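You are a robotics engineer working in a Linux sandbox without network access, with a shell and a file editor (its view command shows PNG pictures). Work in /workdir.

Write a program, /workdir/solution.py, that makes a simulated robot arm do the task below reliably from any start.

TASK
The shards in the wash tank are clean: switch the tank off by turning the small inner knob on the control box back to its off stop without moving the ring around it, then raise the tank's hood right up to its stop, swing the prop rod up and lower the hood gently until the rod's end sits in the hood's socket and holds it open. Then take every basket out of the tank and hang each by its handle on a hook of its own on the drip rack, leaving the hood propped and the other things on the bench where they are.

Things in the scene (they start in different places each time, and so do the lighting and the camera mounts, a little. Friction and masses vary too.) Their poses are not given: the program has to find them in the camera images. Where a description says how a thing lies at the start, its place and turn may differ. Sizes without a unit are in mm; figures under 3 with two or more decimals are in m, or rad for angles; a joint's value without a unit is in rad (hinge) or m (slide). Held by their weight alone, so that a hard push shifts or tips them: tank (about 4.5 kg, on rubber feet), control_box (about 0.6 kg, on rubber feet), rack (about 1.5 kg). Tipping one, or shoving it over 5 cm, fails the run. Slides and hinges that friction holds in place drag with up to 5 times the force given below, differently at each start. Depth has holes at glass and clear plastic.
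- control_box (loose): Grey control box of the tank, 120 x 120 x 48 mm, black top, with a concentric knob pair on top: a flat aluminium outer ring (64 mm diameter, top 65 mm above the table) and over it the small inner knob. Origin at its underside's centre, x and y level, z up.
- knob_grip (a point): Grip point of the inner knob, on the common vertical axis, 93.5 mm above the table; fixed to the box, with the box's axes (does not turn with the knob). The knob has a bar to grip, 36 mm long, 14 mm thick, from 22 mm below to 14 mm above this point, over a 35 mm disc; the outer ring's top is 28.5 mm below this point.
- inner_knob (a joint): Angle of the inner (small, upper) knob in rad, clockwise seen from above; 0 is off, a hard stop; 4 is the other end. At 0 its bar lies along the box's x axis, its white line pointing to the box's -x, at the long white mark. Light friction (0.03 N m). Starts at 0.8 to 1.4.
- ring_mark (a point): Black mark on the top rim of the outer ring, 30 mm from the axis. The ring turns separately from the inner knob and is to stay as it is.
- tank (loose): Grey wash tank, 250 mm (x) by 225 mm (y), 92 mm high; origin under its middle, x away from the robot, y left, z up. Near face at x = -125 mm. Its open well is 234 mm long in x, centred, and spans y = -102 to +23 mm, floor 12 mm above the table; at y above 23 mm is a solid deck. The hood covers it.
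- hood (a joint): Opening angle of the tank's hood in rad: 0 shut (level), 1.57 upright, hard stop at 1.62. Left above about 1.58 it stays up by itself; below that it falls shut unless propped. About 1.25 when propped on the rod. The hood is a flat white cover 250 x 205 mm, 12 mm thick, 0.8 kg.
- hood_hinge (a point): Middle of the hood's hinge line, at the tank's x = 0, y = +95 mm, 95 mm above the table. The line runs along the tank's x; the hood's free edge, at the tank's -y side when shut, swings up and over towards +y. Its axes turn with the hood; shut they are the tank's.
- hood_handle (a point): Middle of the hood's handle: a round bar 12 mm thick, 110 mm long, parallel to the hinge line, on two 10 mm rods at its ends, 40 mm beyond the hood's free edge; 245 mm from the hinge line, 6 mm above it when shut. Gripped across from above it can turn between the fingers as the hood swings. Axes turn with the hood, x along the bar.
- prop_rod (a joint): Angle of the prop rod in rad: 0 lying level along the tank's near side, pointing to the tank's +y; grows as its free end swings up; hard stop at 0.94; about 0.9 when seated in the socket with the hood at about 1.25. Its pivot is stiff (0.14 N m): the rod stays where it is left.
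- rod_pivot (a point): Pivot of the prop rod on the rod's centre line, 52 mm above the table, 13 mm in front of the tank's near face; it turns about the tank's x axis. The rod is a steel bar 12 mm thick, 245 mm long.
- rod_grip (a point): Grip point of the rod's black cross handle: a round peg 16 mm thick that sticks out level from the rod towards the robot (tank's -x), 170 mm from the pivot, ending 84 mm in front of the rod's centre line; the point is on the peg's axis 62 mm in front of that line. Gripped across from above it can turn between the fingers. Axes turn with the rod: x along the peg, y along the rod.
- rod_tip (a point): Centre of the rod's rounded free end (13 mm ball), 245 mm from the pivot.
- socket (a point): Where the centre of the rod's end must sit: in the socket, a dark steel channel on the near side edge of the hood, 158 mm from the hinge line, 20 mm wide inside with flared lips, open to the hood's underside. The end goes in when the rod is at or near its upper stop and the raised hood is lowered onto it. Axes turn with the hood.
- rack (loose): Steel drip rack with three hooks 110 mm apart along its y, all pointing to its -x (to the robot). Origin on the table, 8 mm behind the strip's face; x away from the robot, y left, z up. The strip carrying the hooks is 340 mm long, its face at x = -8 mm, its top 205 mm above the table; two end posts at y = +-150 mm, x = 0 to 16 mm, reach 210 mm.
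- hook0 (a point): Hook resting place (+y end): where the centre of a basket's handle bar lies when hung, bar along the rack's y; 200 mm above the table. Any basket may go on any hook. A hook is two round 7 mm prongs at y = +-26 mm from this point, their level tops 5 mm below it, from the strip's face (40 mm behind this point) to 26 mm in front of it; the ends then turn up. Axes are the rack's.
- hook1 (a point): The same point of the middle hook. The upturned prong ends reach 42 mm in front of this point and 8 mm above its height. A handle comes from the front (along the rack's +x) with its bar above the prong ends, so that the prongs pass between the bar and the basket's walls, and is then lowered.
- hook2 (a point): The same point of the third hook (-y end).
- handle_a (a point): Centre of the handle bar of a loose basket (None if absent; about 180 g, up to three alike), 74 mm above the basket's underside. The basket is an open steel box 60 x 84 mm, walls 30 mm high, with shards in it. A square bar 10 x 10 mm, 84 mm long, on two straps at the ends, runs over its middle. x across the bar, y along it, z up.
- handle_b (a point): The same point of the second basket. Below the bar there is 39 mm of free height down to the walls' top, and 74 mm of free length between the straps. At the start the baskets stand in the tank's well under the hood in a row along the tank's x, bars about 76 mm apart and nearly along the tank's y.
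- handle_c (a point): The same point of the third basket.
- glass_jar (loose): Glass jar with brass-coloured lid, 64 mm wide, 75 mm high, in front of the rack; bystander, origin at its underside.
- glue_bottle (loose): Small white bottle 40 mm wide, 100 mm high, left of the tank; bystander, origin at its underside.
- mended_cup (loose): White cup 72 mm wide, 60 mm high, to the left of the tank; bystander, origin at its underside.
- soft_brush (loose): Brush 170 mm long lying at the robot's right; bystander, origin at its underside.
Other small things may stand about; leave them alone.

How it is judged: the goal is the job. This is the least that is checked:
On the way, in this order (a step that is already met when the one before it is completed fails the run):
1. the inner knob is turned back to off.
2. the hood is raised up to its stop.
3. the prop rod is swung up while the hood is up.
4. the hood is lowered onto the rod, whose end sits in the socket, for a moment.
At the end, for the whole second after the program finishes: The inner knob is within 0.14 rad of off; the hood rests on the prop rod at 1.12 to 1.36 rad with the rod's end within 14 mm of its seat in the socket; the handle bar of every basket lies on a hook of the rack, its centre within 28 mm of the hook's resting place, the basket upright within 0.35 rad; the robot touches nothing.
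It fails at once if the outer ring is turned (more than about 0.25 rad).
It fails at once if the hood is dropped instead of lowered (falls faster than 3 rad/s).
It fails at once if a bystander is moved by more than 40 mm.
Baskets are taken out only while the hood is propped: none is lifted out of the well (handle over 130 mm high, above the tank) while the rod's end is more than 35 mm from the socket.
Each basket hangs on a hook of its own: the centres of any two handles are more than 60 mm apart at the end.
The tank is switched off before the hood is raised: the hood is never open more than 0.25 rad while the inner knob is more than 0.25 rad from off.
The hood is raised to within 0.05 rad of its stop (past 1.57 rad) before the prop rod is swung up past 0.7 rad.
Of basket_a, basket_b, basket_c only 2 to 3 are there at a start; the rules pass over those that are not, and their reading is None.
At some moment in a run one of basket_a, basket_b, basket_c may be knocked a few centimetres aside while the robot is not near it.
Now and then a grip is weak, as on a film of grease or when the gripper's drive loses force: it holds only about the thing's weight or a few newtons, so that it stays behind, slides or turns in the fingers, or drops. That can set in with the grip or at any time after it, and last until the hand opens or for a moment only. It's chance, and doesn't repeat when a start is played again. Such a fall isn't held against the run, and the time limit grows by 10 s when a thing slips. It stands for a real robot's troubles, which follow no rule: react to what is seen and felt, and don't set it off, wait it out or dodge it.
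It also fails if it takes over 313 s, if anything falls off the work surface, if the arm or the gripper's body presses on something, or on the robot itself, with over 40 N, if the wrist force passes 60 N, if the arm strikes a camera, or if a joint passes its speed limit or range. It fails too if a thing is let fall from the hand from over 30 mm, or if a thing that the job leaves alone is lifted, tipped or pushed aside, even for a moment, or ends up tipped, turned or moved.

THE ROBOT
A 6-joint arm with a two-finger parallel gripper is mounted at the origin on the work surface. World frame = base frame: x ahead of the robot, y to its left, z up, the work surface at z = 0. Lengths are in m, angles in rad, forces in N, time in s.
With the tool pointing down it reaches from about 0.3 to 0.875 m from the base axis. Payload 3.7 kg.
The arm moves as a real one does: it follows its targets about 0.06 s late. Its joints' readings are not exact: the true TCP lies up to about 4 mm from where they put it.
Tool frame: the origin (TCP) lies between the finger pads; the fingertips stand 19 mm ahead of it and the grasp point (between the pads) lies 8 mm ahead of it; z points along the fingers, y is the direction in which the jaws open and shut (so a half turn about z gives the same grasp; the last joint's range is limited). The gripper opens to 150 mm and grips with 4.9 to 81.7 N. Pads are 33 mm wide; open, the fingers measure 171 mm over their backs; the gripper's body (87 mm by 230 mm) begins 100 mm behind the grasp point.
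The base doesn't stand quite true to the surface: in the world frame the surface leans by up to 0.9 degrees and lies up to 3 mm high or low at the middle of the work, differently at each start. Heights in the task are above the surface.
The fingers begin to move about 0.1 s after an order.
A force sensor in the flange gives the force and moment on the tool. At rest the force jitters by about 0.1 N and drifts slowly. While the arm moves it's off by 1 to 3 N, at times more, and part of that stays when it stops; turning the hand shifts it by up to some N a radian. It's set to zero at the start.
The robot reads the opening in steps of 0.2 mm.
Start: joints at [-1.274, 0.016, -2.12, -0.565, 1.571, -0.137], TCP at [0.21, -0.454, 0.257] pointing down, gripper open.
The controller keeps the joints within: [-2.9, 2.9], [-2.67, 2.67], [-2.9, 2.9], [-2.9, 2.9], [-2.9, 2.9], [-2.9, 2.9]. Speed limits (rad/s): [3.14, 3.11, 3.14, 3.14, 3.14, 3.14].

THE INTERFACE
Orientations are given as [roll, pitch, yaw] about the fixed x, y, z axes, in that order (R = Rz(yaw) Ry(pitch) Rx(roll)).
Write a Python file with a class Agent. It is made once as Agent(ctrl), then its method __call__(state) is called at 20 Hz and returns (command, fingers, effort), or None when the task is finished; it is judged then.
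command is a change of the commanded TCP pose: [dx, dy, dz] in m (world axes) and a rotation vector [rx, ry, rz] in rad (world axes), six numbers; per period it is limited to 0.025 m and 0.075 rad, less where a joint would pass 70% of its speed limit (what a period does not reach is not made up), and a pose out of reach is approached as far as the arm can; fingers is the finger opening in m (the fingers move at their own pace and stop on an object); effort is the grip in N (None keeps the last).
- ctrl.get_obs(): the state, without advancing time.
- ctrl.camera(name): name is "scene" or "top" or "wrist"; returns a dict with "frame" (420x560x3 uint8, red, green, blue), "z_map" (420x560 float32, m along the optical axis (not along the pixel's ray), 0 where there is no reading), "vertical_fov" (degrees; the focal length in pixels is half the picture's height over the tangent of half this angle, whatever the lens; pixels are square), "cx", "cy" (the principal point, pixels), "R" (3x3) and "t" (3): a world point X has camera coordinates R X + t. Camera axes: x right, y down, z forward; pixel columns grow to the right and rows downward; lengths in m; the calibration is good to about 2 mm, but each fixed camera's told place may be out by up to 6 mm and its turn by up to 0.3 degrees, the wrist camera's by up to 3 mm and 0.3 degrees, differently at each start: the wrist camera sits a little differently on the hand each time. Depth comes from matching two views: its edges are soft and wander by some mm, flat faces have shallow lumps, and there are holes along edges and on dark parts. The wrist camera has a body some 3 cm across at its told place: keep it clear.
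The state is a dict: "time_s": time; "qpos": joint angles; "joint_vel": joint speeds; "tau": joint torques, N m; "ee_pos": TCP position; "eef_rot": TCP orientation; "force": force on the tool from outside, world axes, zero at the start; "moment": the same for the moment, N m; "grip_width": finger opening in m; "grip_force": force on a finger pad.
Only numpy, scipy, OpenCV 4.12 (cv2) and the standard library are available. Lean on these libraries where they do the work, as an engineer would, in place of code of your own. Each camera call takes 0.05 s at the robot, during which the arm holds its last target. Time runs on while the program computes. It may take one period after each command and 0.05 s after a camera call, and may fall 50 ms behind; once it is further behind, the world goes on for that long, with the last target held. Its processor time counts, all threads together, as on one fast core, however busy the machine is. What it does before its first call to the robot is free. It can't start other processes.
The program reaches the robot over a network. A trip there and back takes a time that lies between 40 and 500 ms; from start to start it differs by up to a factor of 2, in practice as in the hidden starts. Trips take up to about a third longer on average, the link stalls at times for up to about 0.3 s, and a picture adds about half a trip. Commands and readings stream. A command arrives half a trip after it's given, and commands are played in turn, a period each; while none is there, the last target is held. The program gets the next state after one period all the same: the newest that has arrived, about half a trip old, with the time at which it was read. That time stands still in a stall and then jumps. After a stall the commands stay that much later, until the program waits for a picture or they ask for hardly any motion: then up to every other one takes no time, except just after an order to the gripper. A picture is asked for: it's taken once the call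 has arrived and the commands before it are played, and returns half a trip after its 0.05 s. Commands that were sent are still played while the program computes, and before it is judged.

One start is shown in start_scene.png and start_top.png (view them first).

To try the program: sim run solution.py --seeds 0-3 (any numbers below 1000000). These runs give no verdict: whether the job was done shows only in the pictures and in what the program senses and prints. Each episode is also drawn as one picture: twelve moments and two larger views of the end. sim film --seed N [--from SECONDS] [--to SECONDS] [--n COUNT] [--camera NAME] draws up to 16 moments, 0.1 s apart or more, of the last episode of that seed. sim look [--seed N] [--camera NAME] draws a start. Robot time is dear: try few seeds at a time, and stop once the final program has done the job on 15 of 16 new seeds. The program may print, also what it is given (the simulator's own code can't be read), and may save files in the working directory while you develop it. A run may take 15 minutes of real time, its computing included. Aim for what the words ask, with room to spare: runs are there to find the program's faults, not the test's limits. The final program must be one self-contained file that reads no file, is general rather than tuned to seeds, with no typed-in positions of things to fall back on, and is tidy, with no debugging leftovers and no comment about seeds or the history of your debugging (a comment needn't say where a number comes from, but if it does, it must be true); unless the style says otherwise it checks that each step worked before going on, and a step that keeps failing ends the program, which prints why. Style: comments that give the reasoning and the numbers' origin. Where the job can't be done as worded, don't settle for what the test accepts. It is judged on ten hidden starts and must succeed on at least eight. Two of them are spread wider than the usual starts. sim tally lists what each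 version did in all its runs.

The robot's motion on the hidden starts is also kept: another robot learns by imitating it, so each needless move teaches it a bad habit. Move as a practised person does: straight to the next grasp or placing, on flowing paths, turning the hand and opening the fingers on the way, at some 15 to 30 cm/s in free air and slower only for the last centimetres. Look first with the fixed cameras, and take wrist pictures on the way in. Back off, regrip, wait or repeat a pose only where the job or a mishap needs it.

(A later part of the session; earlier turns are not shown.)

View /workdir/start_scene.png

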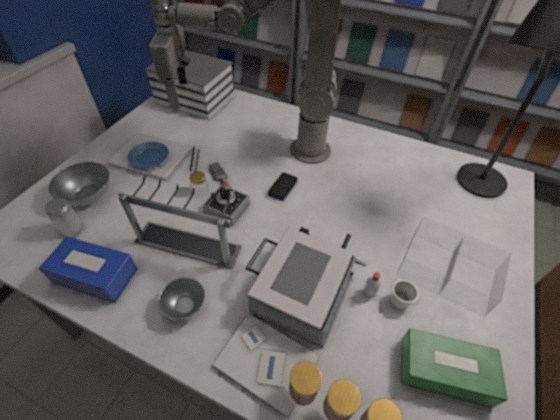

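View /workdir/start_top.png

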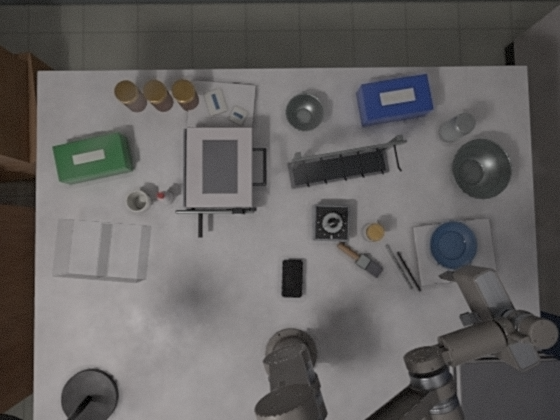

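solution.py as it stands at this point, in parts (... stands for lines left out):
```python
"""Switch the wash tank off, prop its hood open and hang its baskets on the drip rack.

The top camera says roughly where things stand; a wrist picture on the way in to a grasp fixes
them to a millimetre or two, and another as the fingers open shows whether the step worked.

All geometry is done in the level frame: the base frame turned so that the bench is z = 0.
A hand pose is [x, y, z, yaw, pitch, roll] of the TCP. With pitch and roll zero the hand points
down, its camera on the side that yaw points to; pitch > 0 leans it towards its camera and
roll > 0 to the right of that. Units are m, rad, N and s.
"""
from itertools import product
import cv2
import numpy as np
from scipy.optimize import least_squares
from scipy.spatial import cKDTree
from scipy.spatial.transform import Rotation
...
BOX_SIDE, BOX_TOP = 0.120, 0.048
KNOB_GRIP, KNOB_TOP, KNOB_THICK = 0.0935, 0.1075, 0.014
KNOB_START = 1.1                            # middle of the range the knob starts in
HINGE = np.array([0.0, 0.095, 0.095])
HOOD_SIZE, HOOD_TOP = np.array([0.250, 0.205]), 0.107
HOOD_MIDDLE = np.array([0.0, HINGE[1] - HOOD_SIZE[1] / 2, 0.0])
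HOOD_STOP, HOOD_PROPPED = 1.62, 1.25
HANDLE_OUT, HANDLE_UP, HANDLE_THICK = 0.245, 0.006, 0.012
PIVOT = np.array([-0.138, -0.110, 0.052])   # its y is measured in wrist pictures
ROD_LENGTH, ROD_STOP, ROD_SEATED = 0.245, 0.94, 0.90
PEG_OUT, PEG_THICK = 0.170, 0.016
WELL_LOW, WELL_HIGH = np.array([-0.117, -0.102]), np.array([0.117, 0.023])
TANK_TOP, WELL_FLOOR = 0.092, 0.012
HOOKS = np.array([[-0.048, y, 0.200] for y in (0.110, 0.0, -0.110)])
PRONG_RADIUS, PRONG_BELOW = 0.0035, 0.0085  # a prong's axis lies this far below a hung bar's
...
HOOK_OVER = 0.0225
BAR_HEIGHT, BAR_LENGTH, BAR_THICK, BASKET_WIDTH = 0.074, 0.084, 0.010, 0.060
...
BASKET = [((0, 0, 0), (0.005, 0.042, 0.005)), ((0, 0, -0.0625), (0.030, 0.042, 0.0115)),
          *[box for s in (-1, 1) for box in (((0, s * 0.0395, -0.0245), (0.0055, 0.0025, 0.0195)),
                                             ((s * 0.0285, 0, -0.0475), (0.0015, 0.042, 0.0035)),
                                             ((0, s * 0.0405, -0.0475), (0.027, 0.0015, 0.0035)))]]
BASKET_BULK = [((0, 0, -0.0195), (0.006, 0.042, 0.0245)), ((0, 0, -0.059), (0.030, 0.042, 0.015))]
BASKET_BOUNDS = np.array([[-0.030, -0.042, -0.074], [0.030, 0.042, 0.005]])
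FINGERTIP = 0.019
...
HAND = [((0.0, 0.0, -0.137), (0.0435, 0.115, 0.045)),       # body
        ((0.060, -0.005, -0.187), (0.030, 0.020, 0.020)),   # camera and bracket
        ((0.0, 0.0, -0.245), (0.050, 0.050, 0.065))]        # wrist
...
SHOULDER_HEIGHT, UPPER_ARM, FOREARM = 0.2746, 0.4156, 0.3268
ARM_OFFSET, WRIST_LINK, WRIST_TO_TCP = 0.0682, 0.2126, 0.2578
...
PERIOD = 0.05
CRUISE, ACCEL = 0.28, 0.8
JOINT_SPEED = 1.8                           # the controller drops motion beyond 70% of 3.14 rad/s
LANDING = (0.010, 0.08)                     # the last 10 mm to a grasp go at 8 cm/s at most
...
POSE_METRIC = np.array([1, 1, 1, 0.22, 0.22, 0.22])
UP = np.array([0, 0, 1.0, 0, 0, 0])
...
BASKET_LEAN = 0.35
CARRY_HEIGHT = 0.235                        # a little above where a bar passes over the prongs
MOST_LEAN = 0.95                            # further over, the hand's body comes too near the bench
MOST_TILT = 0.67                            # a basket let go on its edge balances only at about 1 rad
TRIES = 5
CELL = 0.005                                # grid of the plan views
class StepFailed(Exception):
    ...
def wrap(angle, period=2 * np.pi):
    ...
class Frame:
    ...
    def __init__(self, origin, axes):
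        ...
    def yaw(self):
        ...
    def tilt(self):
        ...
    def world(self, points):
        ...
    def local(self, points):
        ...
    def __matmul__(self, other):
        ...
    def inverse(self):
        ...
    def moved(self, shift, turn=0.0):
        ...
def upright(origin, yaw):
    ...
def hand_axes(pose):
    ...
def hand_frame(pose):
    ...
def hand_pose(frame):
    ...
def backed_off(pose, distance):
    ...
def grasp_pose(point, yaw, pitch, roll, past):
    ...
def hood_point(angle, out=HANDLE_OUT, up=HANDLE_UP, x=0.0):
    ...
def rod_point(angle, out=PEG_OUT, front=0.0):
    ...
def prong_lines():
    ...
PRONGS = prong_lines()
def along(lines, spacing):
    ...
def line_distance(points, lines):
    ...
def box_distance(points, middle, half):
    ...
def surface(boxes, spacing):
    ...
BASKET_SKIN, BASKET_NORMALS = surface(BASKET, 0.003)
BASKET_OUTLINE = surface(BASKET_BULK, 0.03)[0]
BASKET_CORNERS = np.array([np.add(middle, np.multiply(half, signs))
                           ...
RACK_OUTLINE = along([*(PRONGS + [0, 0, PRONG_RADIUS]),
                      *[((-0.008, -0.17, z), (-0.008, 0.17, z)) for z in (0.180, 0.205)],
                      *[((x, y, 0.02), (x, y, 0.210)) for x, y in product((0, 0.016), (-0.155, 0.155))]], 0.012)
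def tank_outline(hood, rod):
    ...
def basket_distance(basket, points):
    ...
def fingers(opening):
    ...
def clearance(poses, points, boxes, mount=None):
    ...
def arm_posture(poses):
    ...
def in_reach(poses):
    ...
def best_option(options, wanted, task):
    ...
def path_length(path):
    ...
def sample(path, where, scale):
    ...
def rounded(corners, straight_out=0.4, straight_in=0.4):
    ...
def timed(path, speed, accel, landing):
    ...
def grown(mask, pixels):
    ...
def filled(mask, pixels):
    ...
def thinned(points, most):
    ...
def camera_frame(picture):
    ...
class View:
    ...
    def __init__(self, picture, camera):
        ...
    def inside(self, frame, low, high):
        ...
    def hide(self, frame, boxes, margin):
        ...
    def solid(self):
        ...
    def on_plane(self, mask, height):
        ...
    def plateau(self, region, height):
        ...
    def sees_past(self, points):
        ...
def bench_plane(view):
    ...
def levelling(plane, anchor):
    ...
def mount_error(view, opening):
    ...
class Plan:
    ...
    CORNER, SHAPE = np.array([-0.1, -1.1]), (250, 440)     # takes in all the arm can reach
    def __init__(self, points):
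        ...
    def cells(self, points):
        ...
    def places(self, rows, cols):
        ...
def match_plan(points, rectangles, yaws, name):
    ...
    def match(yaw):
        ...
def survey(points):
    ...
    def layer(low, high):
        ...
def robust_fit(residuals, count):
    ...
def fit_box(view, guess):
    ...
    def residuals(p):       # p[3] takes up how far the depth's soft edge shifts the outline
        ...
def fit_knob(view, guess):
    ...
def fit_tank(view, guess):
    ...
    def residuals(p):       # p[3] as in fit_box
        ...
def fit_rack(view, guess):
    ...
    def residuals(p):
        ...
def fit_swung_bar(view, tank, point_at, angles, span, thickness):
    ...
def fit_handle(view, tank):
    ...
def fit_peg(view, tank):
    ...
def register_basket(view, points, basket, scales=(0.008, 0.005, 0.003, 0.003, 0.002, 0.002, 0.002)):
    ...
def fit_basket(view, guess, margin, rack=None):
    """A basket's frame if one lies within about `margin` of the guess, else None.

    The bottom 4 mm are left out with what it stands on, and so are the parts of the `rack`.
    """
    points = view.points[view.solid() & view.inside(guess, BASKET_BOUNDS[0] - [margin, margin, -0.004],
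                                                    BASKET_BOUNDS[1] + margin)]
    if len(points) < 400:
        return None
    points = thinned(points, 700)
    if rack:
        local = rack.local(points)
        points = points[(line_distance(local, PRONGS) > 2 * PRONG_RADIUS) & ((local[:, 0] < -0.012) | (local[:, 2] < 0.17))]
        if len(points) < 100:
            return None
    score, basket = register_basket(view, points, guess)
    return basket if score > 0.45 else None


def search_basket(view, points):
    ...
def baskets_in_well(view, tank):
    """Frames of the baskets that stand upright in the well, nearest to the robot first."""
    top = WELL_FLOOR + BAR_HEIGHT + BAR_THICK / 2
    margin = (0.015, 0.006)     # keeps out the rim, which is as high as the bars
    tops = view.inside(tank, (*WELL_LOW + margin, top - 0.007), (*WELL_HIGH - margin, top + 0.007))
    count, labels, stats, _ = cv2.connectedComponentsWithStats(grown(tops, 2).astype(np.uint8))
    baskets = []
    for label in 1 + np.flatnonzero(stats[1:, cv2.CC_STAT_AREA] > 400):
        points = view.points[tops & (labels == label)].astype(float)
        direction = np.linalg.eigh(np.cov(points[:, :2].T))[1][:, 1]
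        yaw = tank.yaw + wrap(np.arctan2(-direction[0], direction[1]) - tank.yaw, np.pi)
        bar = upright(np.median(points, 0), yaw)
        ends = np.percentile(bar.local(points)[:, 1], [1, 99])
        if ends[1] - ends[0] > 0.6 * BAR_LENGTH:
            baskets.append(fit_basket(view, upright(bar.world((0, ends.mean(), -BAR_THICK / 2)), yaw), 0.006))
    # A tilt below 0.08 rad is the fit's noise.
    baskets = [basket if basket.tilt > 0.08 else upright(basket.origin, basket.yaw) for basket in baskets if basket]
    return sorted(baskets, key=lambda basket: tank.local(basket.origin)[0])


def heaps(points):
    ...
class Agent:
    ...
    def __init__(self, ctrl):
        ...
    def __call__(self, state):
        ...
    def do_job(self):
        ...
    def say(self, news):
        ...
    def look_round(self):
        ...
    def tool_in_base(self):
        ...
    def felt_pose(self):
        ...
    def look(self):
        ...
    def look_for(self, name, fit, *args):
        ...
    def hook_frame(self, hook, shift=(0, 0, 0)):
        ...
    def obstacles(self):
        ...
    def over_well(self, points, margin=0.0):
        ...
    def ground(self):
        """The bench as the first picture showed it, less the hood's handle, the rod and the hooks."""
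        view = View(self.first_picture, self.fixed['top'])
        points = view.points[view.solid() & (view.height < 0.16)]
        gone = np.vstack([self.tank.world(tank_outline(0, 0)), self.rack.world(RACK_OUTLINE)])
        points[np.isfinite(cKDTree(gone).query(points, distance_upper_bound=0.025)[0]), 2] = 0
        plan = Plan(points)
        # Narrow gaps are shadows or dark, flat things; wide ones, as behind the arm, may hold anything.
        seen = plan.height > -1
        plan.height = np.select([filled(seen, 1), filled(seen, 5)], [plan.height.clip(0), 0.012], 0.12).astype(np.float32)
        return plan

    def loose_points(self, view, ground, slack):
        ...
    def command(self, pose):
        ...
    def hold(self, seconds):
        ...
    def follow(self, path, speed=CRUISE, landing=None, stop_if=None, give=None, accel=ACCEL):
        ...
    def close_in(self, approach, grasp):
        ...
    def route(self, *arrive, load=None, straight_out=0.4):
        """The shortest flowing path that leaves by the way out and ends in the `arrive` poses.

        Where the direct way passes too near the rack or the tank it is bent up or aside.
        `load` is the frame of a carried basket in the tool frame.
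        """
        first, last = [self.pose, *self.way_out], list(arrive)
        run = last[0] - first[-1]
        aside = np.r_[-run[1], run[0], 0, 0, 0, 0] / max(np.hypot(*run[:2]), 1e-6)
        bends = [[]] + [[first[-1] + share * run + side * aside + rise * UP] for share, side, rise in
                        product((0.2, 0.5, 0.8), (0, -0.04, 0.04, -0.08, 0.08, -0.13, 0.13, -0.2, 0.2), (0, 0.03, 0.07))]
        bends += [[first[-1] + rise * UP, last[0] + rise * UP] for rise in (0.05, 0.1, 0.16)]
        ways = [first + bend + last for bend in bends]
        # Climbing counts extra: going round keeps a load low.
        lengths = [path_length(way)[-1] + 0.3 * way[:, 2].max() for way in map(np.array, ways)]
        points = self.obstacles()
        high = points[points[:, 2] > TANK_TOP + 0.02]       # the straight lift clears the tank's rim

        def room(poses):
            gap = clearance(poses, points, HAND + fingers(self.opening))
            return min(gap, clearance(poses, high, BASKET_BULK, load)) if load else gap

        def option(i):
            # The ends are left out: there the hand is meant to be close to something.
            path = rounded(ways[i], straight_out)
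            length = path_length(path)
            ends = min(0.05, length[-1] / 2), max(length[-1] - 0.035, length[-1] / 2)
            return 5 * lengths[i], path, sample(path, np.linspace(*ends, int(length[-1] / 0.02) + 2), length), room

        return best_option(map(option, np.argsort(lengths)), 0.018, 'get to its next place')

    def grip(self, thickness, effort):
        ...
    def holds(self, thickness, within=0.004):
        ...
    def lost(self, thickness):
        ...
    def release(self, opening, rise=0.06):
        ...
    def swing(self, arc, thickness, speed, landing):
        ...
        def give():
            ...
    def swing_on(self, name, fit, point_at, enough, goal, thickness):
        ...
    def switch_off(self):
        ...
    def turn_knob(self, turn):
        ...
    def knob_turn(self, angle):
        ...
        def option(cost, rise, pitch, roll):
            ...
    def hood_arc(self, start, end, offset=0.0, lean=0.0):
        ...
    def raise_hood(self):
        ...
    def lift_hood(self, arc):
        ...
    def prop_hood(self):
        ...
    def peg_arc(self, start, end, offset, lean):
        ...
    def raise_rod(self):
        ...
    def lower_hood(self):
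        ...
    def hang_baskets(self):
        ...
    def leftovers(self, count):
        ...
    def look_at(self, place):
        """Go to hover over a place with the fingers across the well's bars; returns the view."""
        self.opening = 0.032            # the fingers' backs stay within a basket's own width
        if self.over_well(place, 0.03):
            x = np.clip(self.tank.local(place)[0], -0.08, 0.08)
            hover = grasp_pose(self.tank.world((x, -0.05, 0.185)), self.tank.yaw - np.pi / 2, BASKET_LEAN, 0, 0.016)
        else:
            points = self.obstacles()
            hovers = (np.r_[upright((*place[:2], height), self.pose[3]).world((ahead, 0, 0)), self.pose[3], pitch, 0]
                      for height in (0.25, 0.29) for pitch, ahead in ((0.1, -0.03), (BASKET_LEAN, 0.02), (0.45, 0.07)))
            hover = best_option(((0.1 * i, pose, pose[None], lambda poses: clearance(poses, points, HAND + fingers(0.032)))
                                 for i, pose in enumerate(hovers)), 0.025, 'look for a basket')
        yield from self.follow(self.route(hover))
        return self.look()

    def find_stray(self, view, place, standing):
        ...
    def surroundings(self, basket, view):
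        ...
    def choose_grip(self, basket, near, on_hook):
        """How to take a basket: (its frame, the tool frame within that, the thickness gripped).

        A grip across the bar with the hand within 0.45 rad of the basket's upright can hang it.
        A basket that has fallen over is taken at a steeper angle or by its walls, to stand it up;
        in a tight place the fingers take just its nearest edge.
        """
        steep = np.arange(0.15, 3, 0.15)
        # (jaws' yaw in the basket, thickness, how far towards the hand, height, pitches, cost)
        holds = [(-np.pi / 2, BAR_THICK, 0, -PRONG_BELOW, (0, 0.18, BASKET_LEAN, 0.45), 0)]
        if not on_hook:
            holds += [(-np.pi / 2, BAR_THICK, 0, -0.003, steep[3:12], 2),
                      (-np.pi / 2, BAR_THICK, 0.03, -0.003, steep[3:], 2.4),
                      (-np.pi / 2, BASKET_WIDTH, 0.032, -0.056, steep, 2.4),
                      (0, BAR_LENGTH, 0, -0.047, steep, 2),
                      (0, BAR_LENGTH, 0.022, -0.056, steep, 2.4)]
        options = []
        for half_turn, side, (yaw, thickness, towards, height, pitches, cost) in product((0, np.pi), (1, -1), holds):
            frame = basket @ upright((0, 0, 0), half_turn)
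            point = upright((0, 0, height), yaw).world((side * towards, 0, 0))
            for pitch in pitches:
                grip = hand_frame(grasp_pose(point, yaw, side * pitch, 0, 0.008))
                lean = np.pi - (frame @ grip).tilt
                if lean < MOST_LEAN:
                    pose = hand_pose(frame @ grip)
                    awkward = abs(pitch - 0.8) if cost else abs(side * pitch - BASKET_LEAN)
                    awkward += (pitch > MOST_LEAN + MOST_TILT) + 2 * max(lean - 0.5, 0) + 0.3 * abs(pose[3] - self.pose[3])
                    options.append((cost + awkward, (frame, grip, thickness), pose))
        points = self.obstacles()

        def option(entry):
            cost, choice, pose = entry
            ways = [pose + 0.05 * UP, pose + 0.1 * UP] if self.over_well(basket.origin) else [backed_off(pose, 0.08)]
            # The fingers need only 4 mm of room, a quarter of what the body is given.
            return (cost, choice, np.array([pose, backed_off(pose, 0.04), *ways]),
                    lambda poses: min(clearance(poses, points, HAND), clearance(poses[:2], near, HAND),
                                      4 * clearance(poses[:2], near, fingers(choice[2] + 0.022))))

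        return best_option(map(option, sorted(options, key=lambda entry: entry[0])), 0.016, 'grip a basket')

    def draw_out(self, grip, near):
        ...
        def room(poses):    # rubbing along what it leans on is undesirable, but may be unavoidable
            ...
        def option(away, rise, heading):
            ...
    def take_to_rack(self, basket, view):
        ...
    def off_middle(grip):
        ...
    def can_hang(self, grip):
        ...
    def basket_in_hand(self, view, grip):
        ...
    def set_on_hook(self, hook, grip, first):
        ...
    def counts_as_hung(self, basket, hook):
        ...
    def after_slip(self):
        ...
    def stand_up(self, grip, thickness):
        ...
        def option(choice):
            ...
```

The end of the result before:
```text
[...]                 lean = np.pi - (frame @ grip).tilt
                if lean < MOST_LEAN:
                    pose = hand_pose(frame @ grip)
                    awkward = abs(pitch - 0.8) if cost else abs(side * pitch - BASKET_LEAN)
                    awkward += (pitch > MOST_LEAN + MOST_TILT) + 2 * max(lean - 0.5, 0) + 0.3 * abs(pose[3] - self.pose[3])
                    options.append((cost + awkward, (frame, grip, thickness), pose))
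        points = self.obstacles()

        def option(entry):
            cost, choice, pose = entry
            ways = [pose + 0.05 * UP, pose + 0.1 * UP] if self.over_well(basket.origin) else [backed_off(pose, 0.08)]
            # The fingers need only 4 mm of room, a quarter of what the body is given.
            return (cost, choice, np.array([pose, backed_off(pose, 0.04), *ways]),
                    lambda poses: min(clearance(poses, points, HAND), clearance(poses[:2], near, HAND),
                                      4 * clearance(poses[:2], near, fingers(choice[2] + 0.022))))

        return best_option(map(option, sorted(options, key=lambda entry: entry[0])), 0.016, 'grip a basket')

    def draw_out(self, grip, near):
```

```bash
cd /workdir && sed -n 1300,1460p solution.py; awk 'length>120{print FILENAME": "FNR": "length}' solution.py; sim tally | tail -30
```

View /workdir/pics/film_39_0.png

```text
    def draw_out(self, grip, near):
        """Bring a gripped basket out from under the hooks, to where it can go straight up."""
        rack, load = self.rack.world(RACK_OUTLINE), grip.inverse()

        def room(poses):    # rubbing along what it leans on is undesirable, but may be unavoidable
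            return min(clearance(poses, rack, HAND + fingers(self.state['grip_width'])),
                       clearance(poses, rack, BASKET_BULK, load),
                       0.006 + clearance(poses[2:], near, BASKET_BULK, load))

        def option(away, rise, heading):
            risen = self.pose + rise * UP
            out = risen + away * np.array([np.cos(heading), np.sin(heading), 0, 0, 0, 0])
            path = rounded([self.pose, risen, out])
            whole = np.vstack([path, np.r_[out[:2], CARRY_HEIGHT, out[3:]]])
            length = path_length(whole)
            return 3 * away, path if away else path[:1], sample(whole, np.arange(0, length[-1], 0.012), length), room

        ways = [(0, 0.02, 0), *product((0.04, 0.08, 0.14), (0.02, 0.045, 0.07), np.arange(8) * np.pi / 4)]
        yield from self.follow(best_option((option(*way) for way in ways), 0.012, 'draw a basket out'), 0.15)

    def take_to_rack(self, basket, view):
        """Hang a basket on a free hook. Returns None, or the place where it was left instead."""
        free = [hook for hook in range(len(HOOKS)) if hook not in self.hung]
        caught = [hook for hook in free if np.all(np.abs(self.hook_frame(hook).local(basket.origin)) < (0.045, 0.03, 0.025))]
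        if caught and self.counts_as_hung(basket, caught[0]):
            return None

        near = self.surroundings(basket, view)
        basket, grip, thickness = self.choose_grip(basket, near, bool(caught))
        grasp = hand_pose(basket @ grip)
        self.opening = thickness + 0.022
        if self.over_well(basket.origin) and basket.tilt < 0.1:
            yield from self.close_in(grasp + 0.06 * UP, grasp)
        else:
            # A stray basket may have been half hidden, so it gets a second look, square on.
            yield from self.follow(self.route(backed_off(grasp, 0.085)))
            seen = fit_basket(self.look(), basket, 0.012, self.rack)
            if not seen or np.linalg.norm(seen.world(BASKET_CORNERS) - basket.world(BASKET_CORNERS), axis=1).max() > 0.015:
                return basket.origin
            basket, grasp = seen, hand_pose(seen @ grip)
            yield from self.close_in(backed_off(grasp, 0.07), grasp)
        # 20 N holds many times a basket's weight, yet slides well below the wrist's 60 N limit.
        if not (yield from self.grip(thickness, 20)):
            self.say('the fingers missed a basket')
            yield from self.release(thickness + 0.022)
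            return basket.origin
        if caught:      # it fell onto the prongs askew and only needs setting straight
            return (yield from self.set_on_hook(caught[0], grip, self.pose + 0.015 * UP))
        if box_distance(self.rack.local(basket.origin)[:2], (-0.04, 0), (0.05, 0.17)) < 0.08 and not self.over_well(basket.origin):
            yield from self.draw_out(grip, near)
        self.way_out = [np.r_[self.pose[:2], max(CARRY_HEIGHT, self.pose[2] + 0.03), self.pose[3:]]]
        if thickness != BAR_THICK or not self.can_hang(grip):
            return (yield from self.stand_up(grip, thickness))

        # It waits 45 mm before the prong ends, where one picture shows both them and the basket.
        hook = free[0]
        front = hand_pose(self.hook_frame(hook, (-0.088, 0, HOOK_OVER)) @ grip)

        path = self.route(front, load=grip.inverse(), straight_out=0.6)
        if not (yield from self.follow(path, stop_if=lambda: self.lost(BAR_THICK))):
            return self.after_slip()
        view = self.look()
        if not self.holds(BAR_THICK):
            return self.after_slip()
        held = self.basket_in_hand(view, grip)
        view.hide(held, BASKET_BULK, 0.006)
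        self.rack = fit_rack(view, self.rack) or self.look_for('the rack', fit_rack, self.rack)
        grip = held.inverse() @ self.hand
        if not self.can_hang(grip):
            self.say('a basket has shifted in the fingers')
            return (yield from self.stand_up(grip, BAR_THICK))
        return (yield from self.set_on_hook(hook, grip, hand_pose(self.hook_frame(hook, (-0.06, 0, HOOK_OVER)) @ grip)))

    @staticmethod
    def off_middle(grip):
        """How far from the bar's middle the fingers pass the level of the prongs."""
        return grip.origin[1] - (grip.origin[2] + PRONG_BELOW) * grip.axes[1, 2] / grip.axes[2, 2]

    def can_hang(self, grip):
        """The fingers have 5 mm of play between the prongs and the straps 7 mm outside them."""
        return np.pi - grip.tilt < 0.55 and abs(self.off_middle(grip)) < 0.008

    def basket_in_hand(self, view, grip):
        """The carried basket's frame as seen, or else as gripped. It moves only in the pads' plane."""
        for turn in (0, -0.3, 0.3, -0.6, 0.6):
            guess = self.hand @ grip.inverse() @ Frame((0, 0, 0), Rotation.from_euler('x', turn).as_matrix())
            seen = fit_basket(view, guess, 0.016)
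            if seen:
                _, y, z, _, pitch, _ = hand_pose(seen.inverse() @ self.hand)
                return self.hand @ hand_frame(np.array([0, y, z, -np.pi / 2, pitch, 0])).inverse()
        return self.hand @ grip.inverse()

    def set_on_hook(self, hook, grip, first):
        """Pass the bar over the prong ends by way of the pose `first`, lower it, let go and check."""
        aside = -self.off_middle(grip) / 2
        over, rest = (hand_pose(self.hook_frame(hook, (0, aside, z)) @ grip) for z in (HOOK_OVER, 0.0005))
        yield from self.follow(rounded([self.pose, first, over, rest], straight_in=0.3), 0.16, (0.008, 0.05))
        yield from self.release(0.032)
        seen = fit_basket(self.look(), self.hook_frame(hook), 0.02, self.rack)
        return None if seen and self.counts_as_hung(seen, hook) else self.hook_frame(hook, (-0.04, 0, 0)).origin

    def counts_as_hung(self, basket, hook):
        """Mark the hook as taken if the bar lies level on the level part of both prongs."""
        offset = self.hook_frame(hook).local(basket.origin)
        if np.linalg.norm(offset) < 0.022 and abs(offset[2]) < 0.005 and basket.tilt < 0.2:
            self.hung.add(hook)
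            self.say(f'a basket hangs on hook {hook}, {np.linalg.norm(offset) * 1000:.0f} mm from its resting place')
        return hook in self.hung

    def after_slip(self):
        """Returns where the basket fell: the newest reading is the one that showed it gone."""
        self.say('a basket slipped from the fingers')
        return self.felt_pose()[:3]

    def stand_up(self, grip, thickness):
        """Set the held basket down on a free patch of bench, to be gripped afresh; returns where."""
        ground = self.ground()
        busy = grown(cv2.medianBlur(ground.height, 3) > 0.007, 1)
        busy[ground.cells(self.obstacles())] = True
        room = cv2.distanceTransform((~busy).astype(np.uint8), cv2.DIST_L2, 5) * CELL
        cells = tuple(4 * np.argwhere(room[::4, ::4] > 0.07).T)
        spots = ground.places(*cells) * [1, 1, 0]
        # Best is near, at an easy reach, in front of the rack and with room for the hand's body
        # (0.125 m from its axis at the corners) whichever way the next grip turns it.
        tall = self.obstacles()
        headroom = cKDTree(tall[tall[:, 2] > 0.12, :2]).query(spots[:, :2])[0]
        costs = (np.linalg.norm(spots - self.pose[:3], axis=1) + 10 * np.maximum(0.14 - headroom, 0)
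                 + 3 * np.maximum(np.abs(np.hypot(*spots[:, :2].T) - 0.52) - 0.1, 0)
                 + np.maximum(self.rack.local(spots)[:, 0], 0))
        spots = spots[np.argsort(costs)[:150]]
        points = np.vstack([self.obstacles(), ground.places(*np.nonzero(ground.height > 0.02))[::5]])
        # Where the hand cannot lean enough, the basket is set on its edge and settles upright.
        # Failing that it is laid on its side, and the next grip stands it up.
        yaw = np.arctan2(grip.axes[0, 1], -grip.axes[1, 1])       # from the jaws' direction
        ahead, _, up = upright((0, 0, 0), yaw).local(-grip.axes[:, 2])
        pitch = np.arctan2(ahead, up)
        lean = pitch if abs(pitch) < MOST_LEAN + MOST_TILT else pitch - np.sign(pitch) * np.pi / 2
        tilted = hand_frame(np.array([0, 0, 0, yaw, np.clip(lean, -MOST_LEAN, MOST_LEAN), 0])) @ grip.inverse()
        corners = tilted.world(BASKET_CORNERS)
        rest = upright(-np.r_[corners[:, :2].mean(0), corners[:, 2].min() - 0.002], 0) @ tilted @ grip

        def option(choice):
            spot, turn = choice
            pose = hand_pose(upright(spot, self.pose[3] - yaw + turn) @ rest)
            return (0, pose, np.array([pose, backed_off(pose, 0.06), pose + 0.1 * UP, pose + 0.17 * UP]),
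                    lambda poses: clearance(poses, points, HAND + fingers(thickness + 0.03)))

        pose = best_option(map(option, product(spots, (0, 0.8, -0.8, 1.6, -1.6, 2.4, -2.4))), 0.015, 'set a basket down')
        path = self.route(np.r_[pose[:2], CARRY_HEIGHT, pose[3:]], pose, load=grip.inverse(), straight_out=0.6)
        if not (yield from self.follow(path, 0.2, (0.015, 0.04), lambda: self.lost(thickness))):
            return self.after_slip()
        yield from self.release(thickness + 0.03)
        yield from self.follow([backed_off(pose, 0.07)])        # before the fingers narrow again
        self.way_out = [self.pose + 0.05 * UP]
        self.say('set a basket down to grip it afresh')
        return (hand_frame(pose) @ grip.inverse()).origin
solution.py: 685: 124
solution.py: 851: 122
solution.py: 907: 121
solution.py: 1236: 123
solution.py: 1286: 123
solution.py: 1323: 125
solution.py: 1337: 123
solution.py: 1348: 131
solution.py: 1447: 121
version 1, dev/probe.py: 4 runs, on seeds 0-3; peak wrist force 0 N, highest fall 0 mm, largest shift of a thing to be left alone 0 mm
version 2, dev/probe2.py: 12 runs, on seeds 4-15; peak wrist force 0 N, highest fall 0 mm, largest shift of a thing to be left alone 0 mm
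version 3, dev/core0.py: 1 runs, on seeds 5; peak wrist force 1 N, highest fall 0 mm, largest shift of a thing to be left alone 0 mm
version 4, dev/run.py: 1 runs, on seeds 5; peak wrist force 19 N, highest fall 0 mm, largest shift of a thing to be left alone 2 mm
version 5, dev/run.py: 3 runs, on seeds 7-8,10; peak wrist force 26 N, highest fall 1 mm, largest shift of a thing to be left alone 1 mm
version 6, dev/run.py: 3 runs, on seeds 2,7,10; peak wrist force 24 N, highest fall 0 mm, largest shift of a thing to be left alone 0 mm
version 7, dev/run.py: 3 runs, on seeds 0,3,7; peak wrist force 31 N, highest fall 66 mm, largest shift of a thing to be left alone 2 mm
version 8, dev/run.py: 3 runs, on seeds 0,3,7; peak wrist force 49 N, highest fall 140 mm, largest shift of a thing to be left alone 22 mm
version 9, dev/run.py: 3 runs, on seeds 0,3,11; peak wrist force 62 N, highest fall 77 mm, largest shift of a thing to be left alone 2 mm
version 10, dev/run.py: 6 runs, on seeds 0-1,3-4,6,9; peak wrist force 26 N, highest fall 0 mm, largest shift of a thing to be left alone 1 mm
The program as it stands hasn't run.
```

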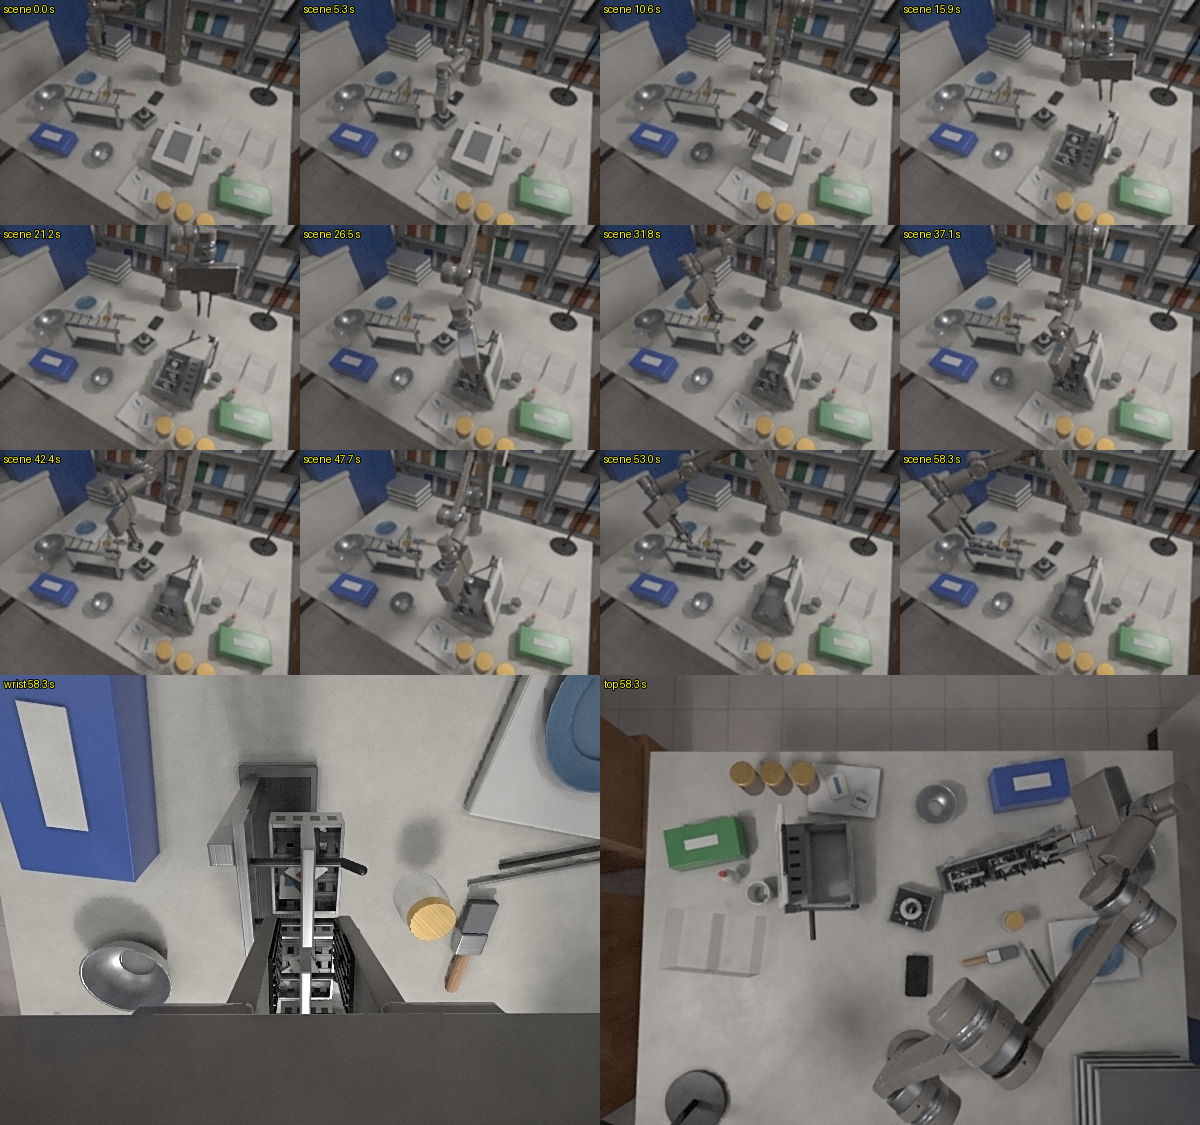

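```bash
cd /workdir && cp solution.py dev/solution_v10.py && python3 - <<'EOF'
p='solution.py'
s=open(p).read()
def rep(a,b):
    global s
    assert s.count(a)==1,(s.count(a),a)
    s=s.replace(a,b)
rep("""them to a millimetre or two, and another as the fingers open shows whether the step worked.""",
    """them to a millimetre or two, and another at the end of the step shows whether it worked.""")
rep("""        points = points[(line_distance(local, PRONGS) > 2 * PRONG_RADIUS) & ((local[:, 0] < -0.012) | (local[:, 2] < 0.17))]
""","""        off_strip = (local[:, 0] < -0.012) | (local[:, 2] < 0.17)
        points = points[off_strip & (line_distance(local, PRONGS) > 2 * PRONG_RADIUS)]
""")
rep("""    count, labels, stats, _ = cv2.connected""","""    _, labels, stats, _ = cv2.connected""")
rep("""        plan.height = np.select([filled(seen, 1), filled(seen, 5)], [plan.height.clip(0), 0.012], 0.12).astype(np.float32)
""","""        plan.height[:] = np.select([filled(seen, 1), filled(seen, 5)], [plan.height.clip(0), 0.012], 0.12)
""")
rep("""        bends = [[]] + [[first[-1] + share * run + side * aside + rise * UP] for share, side, rise in
                        product((0.2, 0.5, 0.8), (0, -0.04, 0.04, -0.08, 0.08, -0.13, 0.13, -0.2, 0.2), (0, 0.03, 0.07))]
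""","""        sides = (0, -0.04, 0.04, -0.08, 0.08, -0.13, 0.13, -0.2, 0.2)
        bends = [[]] + [[first[-1] + share * run + side * aside + rise * UP]
                        for share, side, rise in product((0.2, 0.5, 0.8), sides, (0, 0.03, 0.07))]
""")
rep("""            hover = best_option(((0.1 * i, pose, pose[None], lambda poses: clearance(poses, points, HAND + fingers(0.032)))
                                 for i, pose in enumerate(hovers)), 0.025, 'look for a basket')
""","""            hand = HAND + fingers(self.opening)
            hover = best_option(((0.1 * i, pose, pose[None], lambda poses: clearance(poses, points, hand))
                                 for i, pose in enumerate(hovers)), 0.025, 'look for a basket')
""")
rep("""                    awkward += (pitch > MOST_LEAN + MOST_TILT) + 2 * max(lean - 0.5, 0) + 0.3 * abs(pose[3] - self.pose[3])
""","""                    awkward += (pitch > MOST_LEAN + MOST_TILT) + 2 * max(lean - 0.5, 0)
                    awkward += 0.3 * abs(pose[3] - self.pose[3])
""")
rep("""        caught = [hook for hook in free if np.all(np.abs(self.hook_frame(hook).local(basket.origin)) < (0.045, 0.03, 0.025))]
""","""        caught = [hook for hook in free
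                  if np.all(np.abs(self.hook_frame(hook).local(basket.origin)) < (0.045, 0.03, 0.025))]
""")
rep("""            if not seen or np.linalg.norm(seen.world(BASKET_CORNERS) - basket.world(BASKET_CORNERS), axis=1).max() > 0.015:
                return basket.origin
""","""            corners = basket.world(BASKET_CORNERS)
            if not seen or np.linalg.norm(seen.world(BASKET_CORNERS) - corners, axis=1).max() > 0.015:
                return basket.origin
""")
rep("""        if box_distance(self.rack.local(basket.origin)[:2], (-0.04, 0), (0.05, 0.17)) < 0.08 and not self.over_well(basket.origin):
""","""        by_hooks = box_distance(self.rack.local(basket.origin)[:2], (-0.04, 0), (0.05, 0.17)) < 0.08
        if by_hooks and not self.over_well(basket.origin):
""")
rep("""        # It waits 45 mm before the prong ends, where one picture shows both them and the basket.
        hook = free[0]
        front = hand_pose(self.hook_frame(hook, (-0.088, 0, HOOK_OVER)) @ grip)

""","""        # The bar stops 46 mm before the prong ends, where one picture shows both them and the basket.
        hook = free[0]
        front = hand_pose(self.hook_frame(hook, (-0.088, 0, HOOK_OVER)) @ grip)
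""")
rep("""        pose = best_option(map(option, product(spots, (0, 0.8, -0.8, 1.6, -1.6, 2.4, -2.4))), 0.015, 'set a basket down')
""","""        turns = (0, 0.8, -0.8, 1.6, -1.6, 2.4, -2.4)
        pose = best_option(map(option, product(spots, turns)), 0.015, 'set a basket down')
""")
open(p,'w').write(s)
EOF
awk 'length>120{print FNR": "length}' solution.py; python3 -m pyflakes solution.py 2>&1 | head; python3 - <<'EOF'
import ast,re
s=open('/workdir/solution.py').read()
t=ast.parse(s)
names=set()
for n in ast.walk(t):
    if isinstance(n,(ast.FunctionDef,ast.ClassDef)): names.add(n.name)
    if isinstance(n,ast.Name) and isinstance(n.ctx,ast.Store): names.add(n.id)
    if isinstance(n,ast.Attribute) and isinstance(n.ctx,ast.Store): names.add(n.attr)
for n in sorted(names):
    if len(re.findall(r'\b'+n+r'\b',s))<2: print('once',n)
EOF
grep -n -i -E "seed|debug|open\(|pickle|TODO" solution.py; cat dev/go; cat dev/tamper.py
```

```text
once Agent
once __call__
once __matmul__
#!/bin/bash
cd /workdir; cat solution.py dev/rec.py $2 > dev/run.py; sim run dev/run.py --seeds $1

_B=Agent
class Agent(_B):
    """Injects slips: opens the fingers a little for a moment during chosen moves."""
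    def tamper(s,st,r):
        if not hasattr(s,'rng'):
            s.rng=np.random.default_rng(int(abs(s.rc.pics[0]['t'][0])*1e6)+SALT); s.n=0; s.done={}; s.left=0; s.last=None
        w=s.where()
        if w!=s.last: s.n=0; s.last=w; s.at=None
        s.n+=1
        key=None
        if w=='raise_hood/lift_hood/swing/follow' and HINGES: key,rng,wd,mx='hood',(8,24),.05,1
        if w=='prop_hood/raise_rod/swing/follow' and HINGES: key,rng,wd,mx='rod',(3,10),.034,1
        if w=='hang_baskets/take_to_rack/follow' and s.opening==0: key,rng,wd,mx=('b',len(s.hung)),RANGE,.015,1
        if key and s.done.get(key,0)<mx:
            if s.at is None: s.at=s.rng.integers(*rng)
            if s.n==s.at: s.done[key]=s.done.get(key,0)+1; s.left=8; s.wd=wd; print('   INJECT',key,s.n,round(st['time_s'],1),s.pose[:3])
        if s.left: s.left-=1; return r[0],s.wd,r[2]
        return r
```

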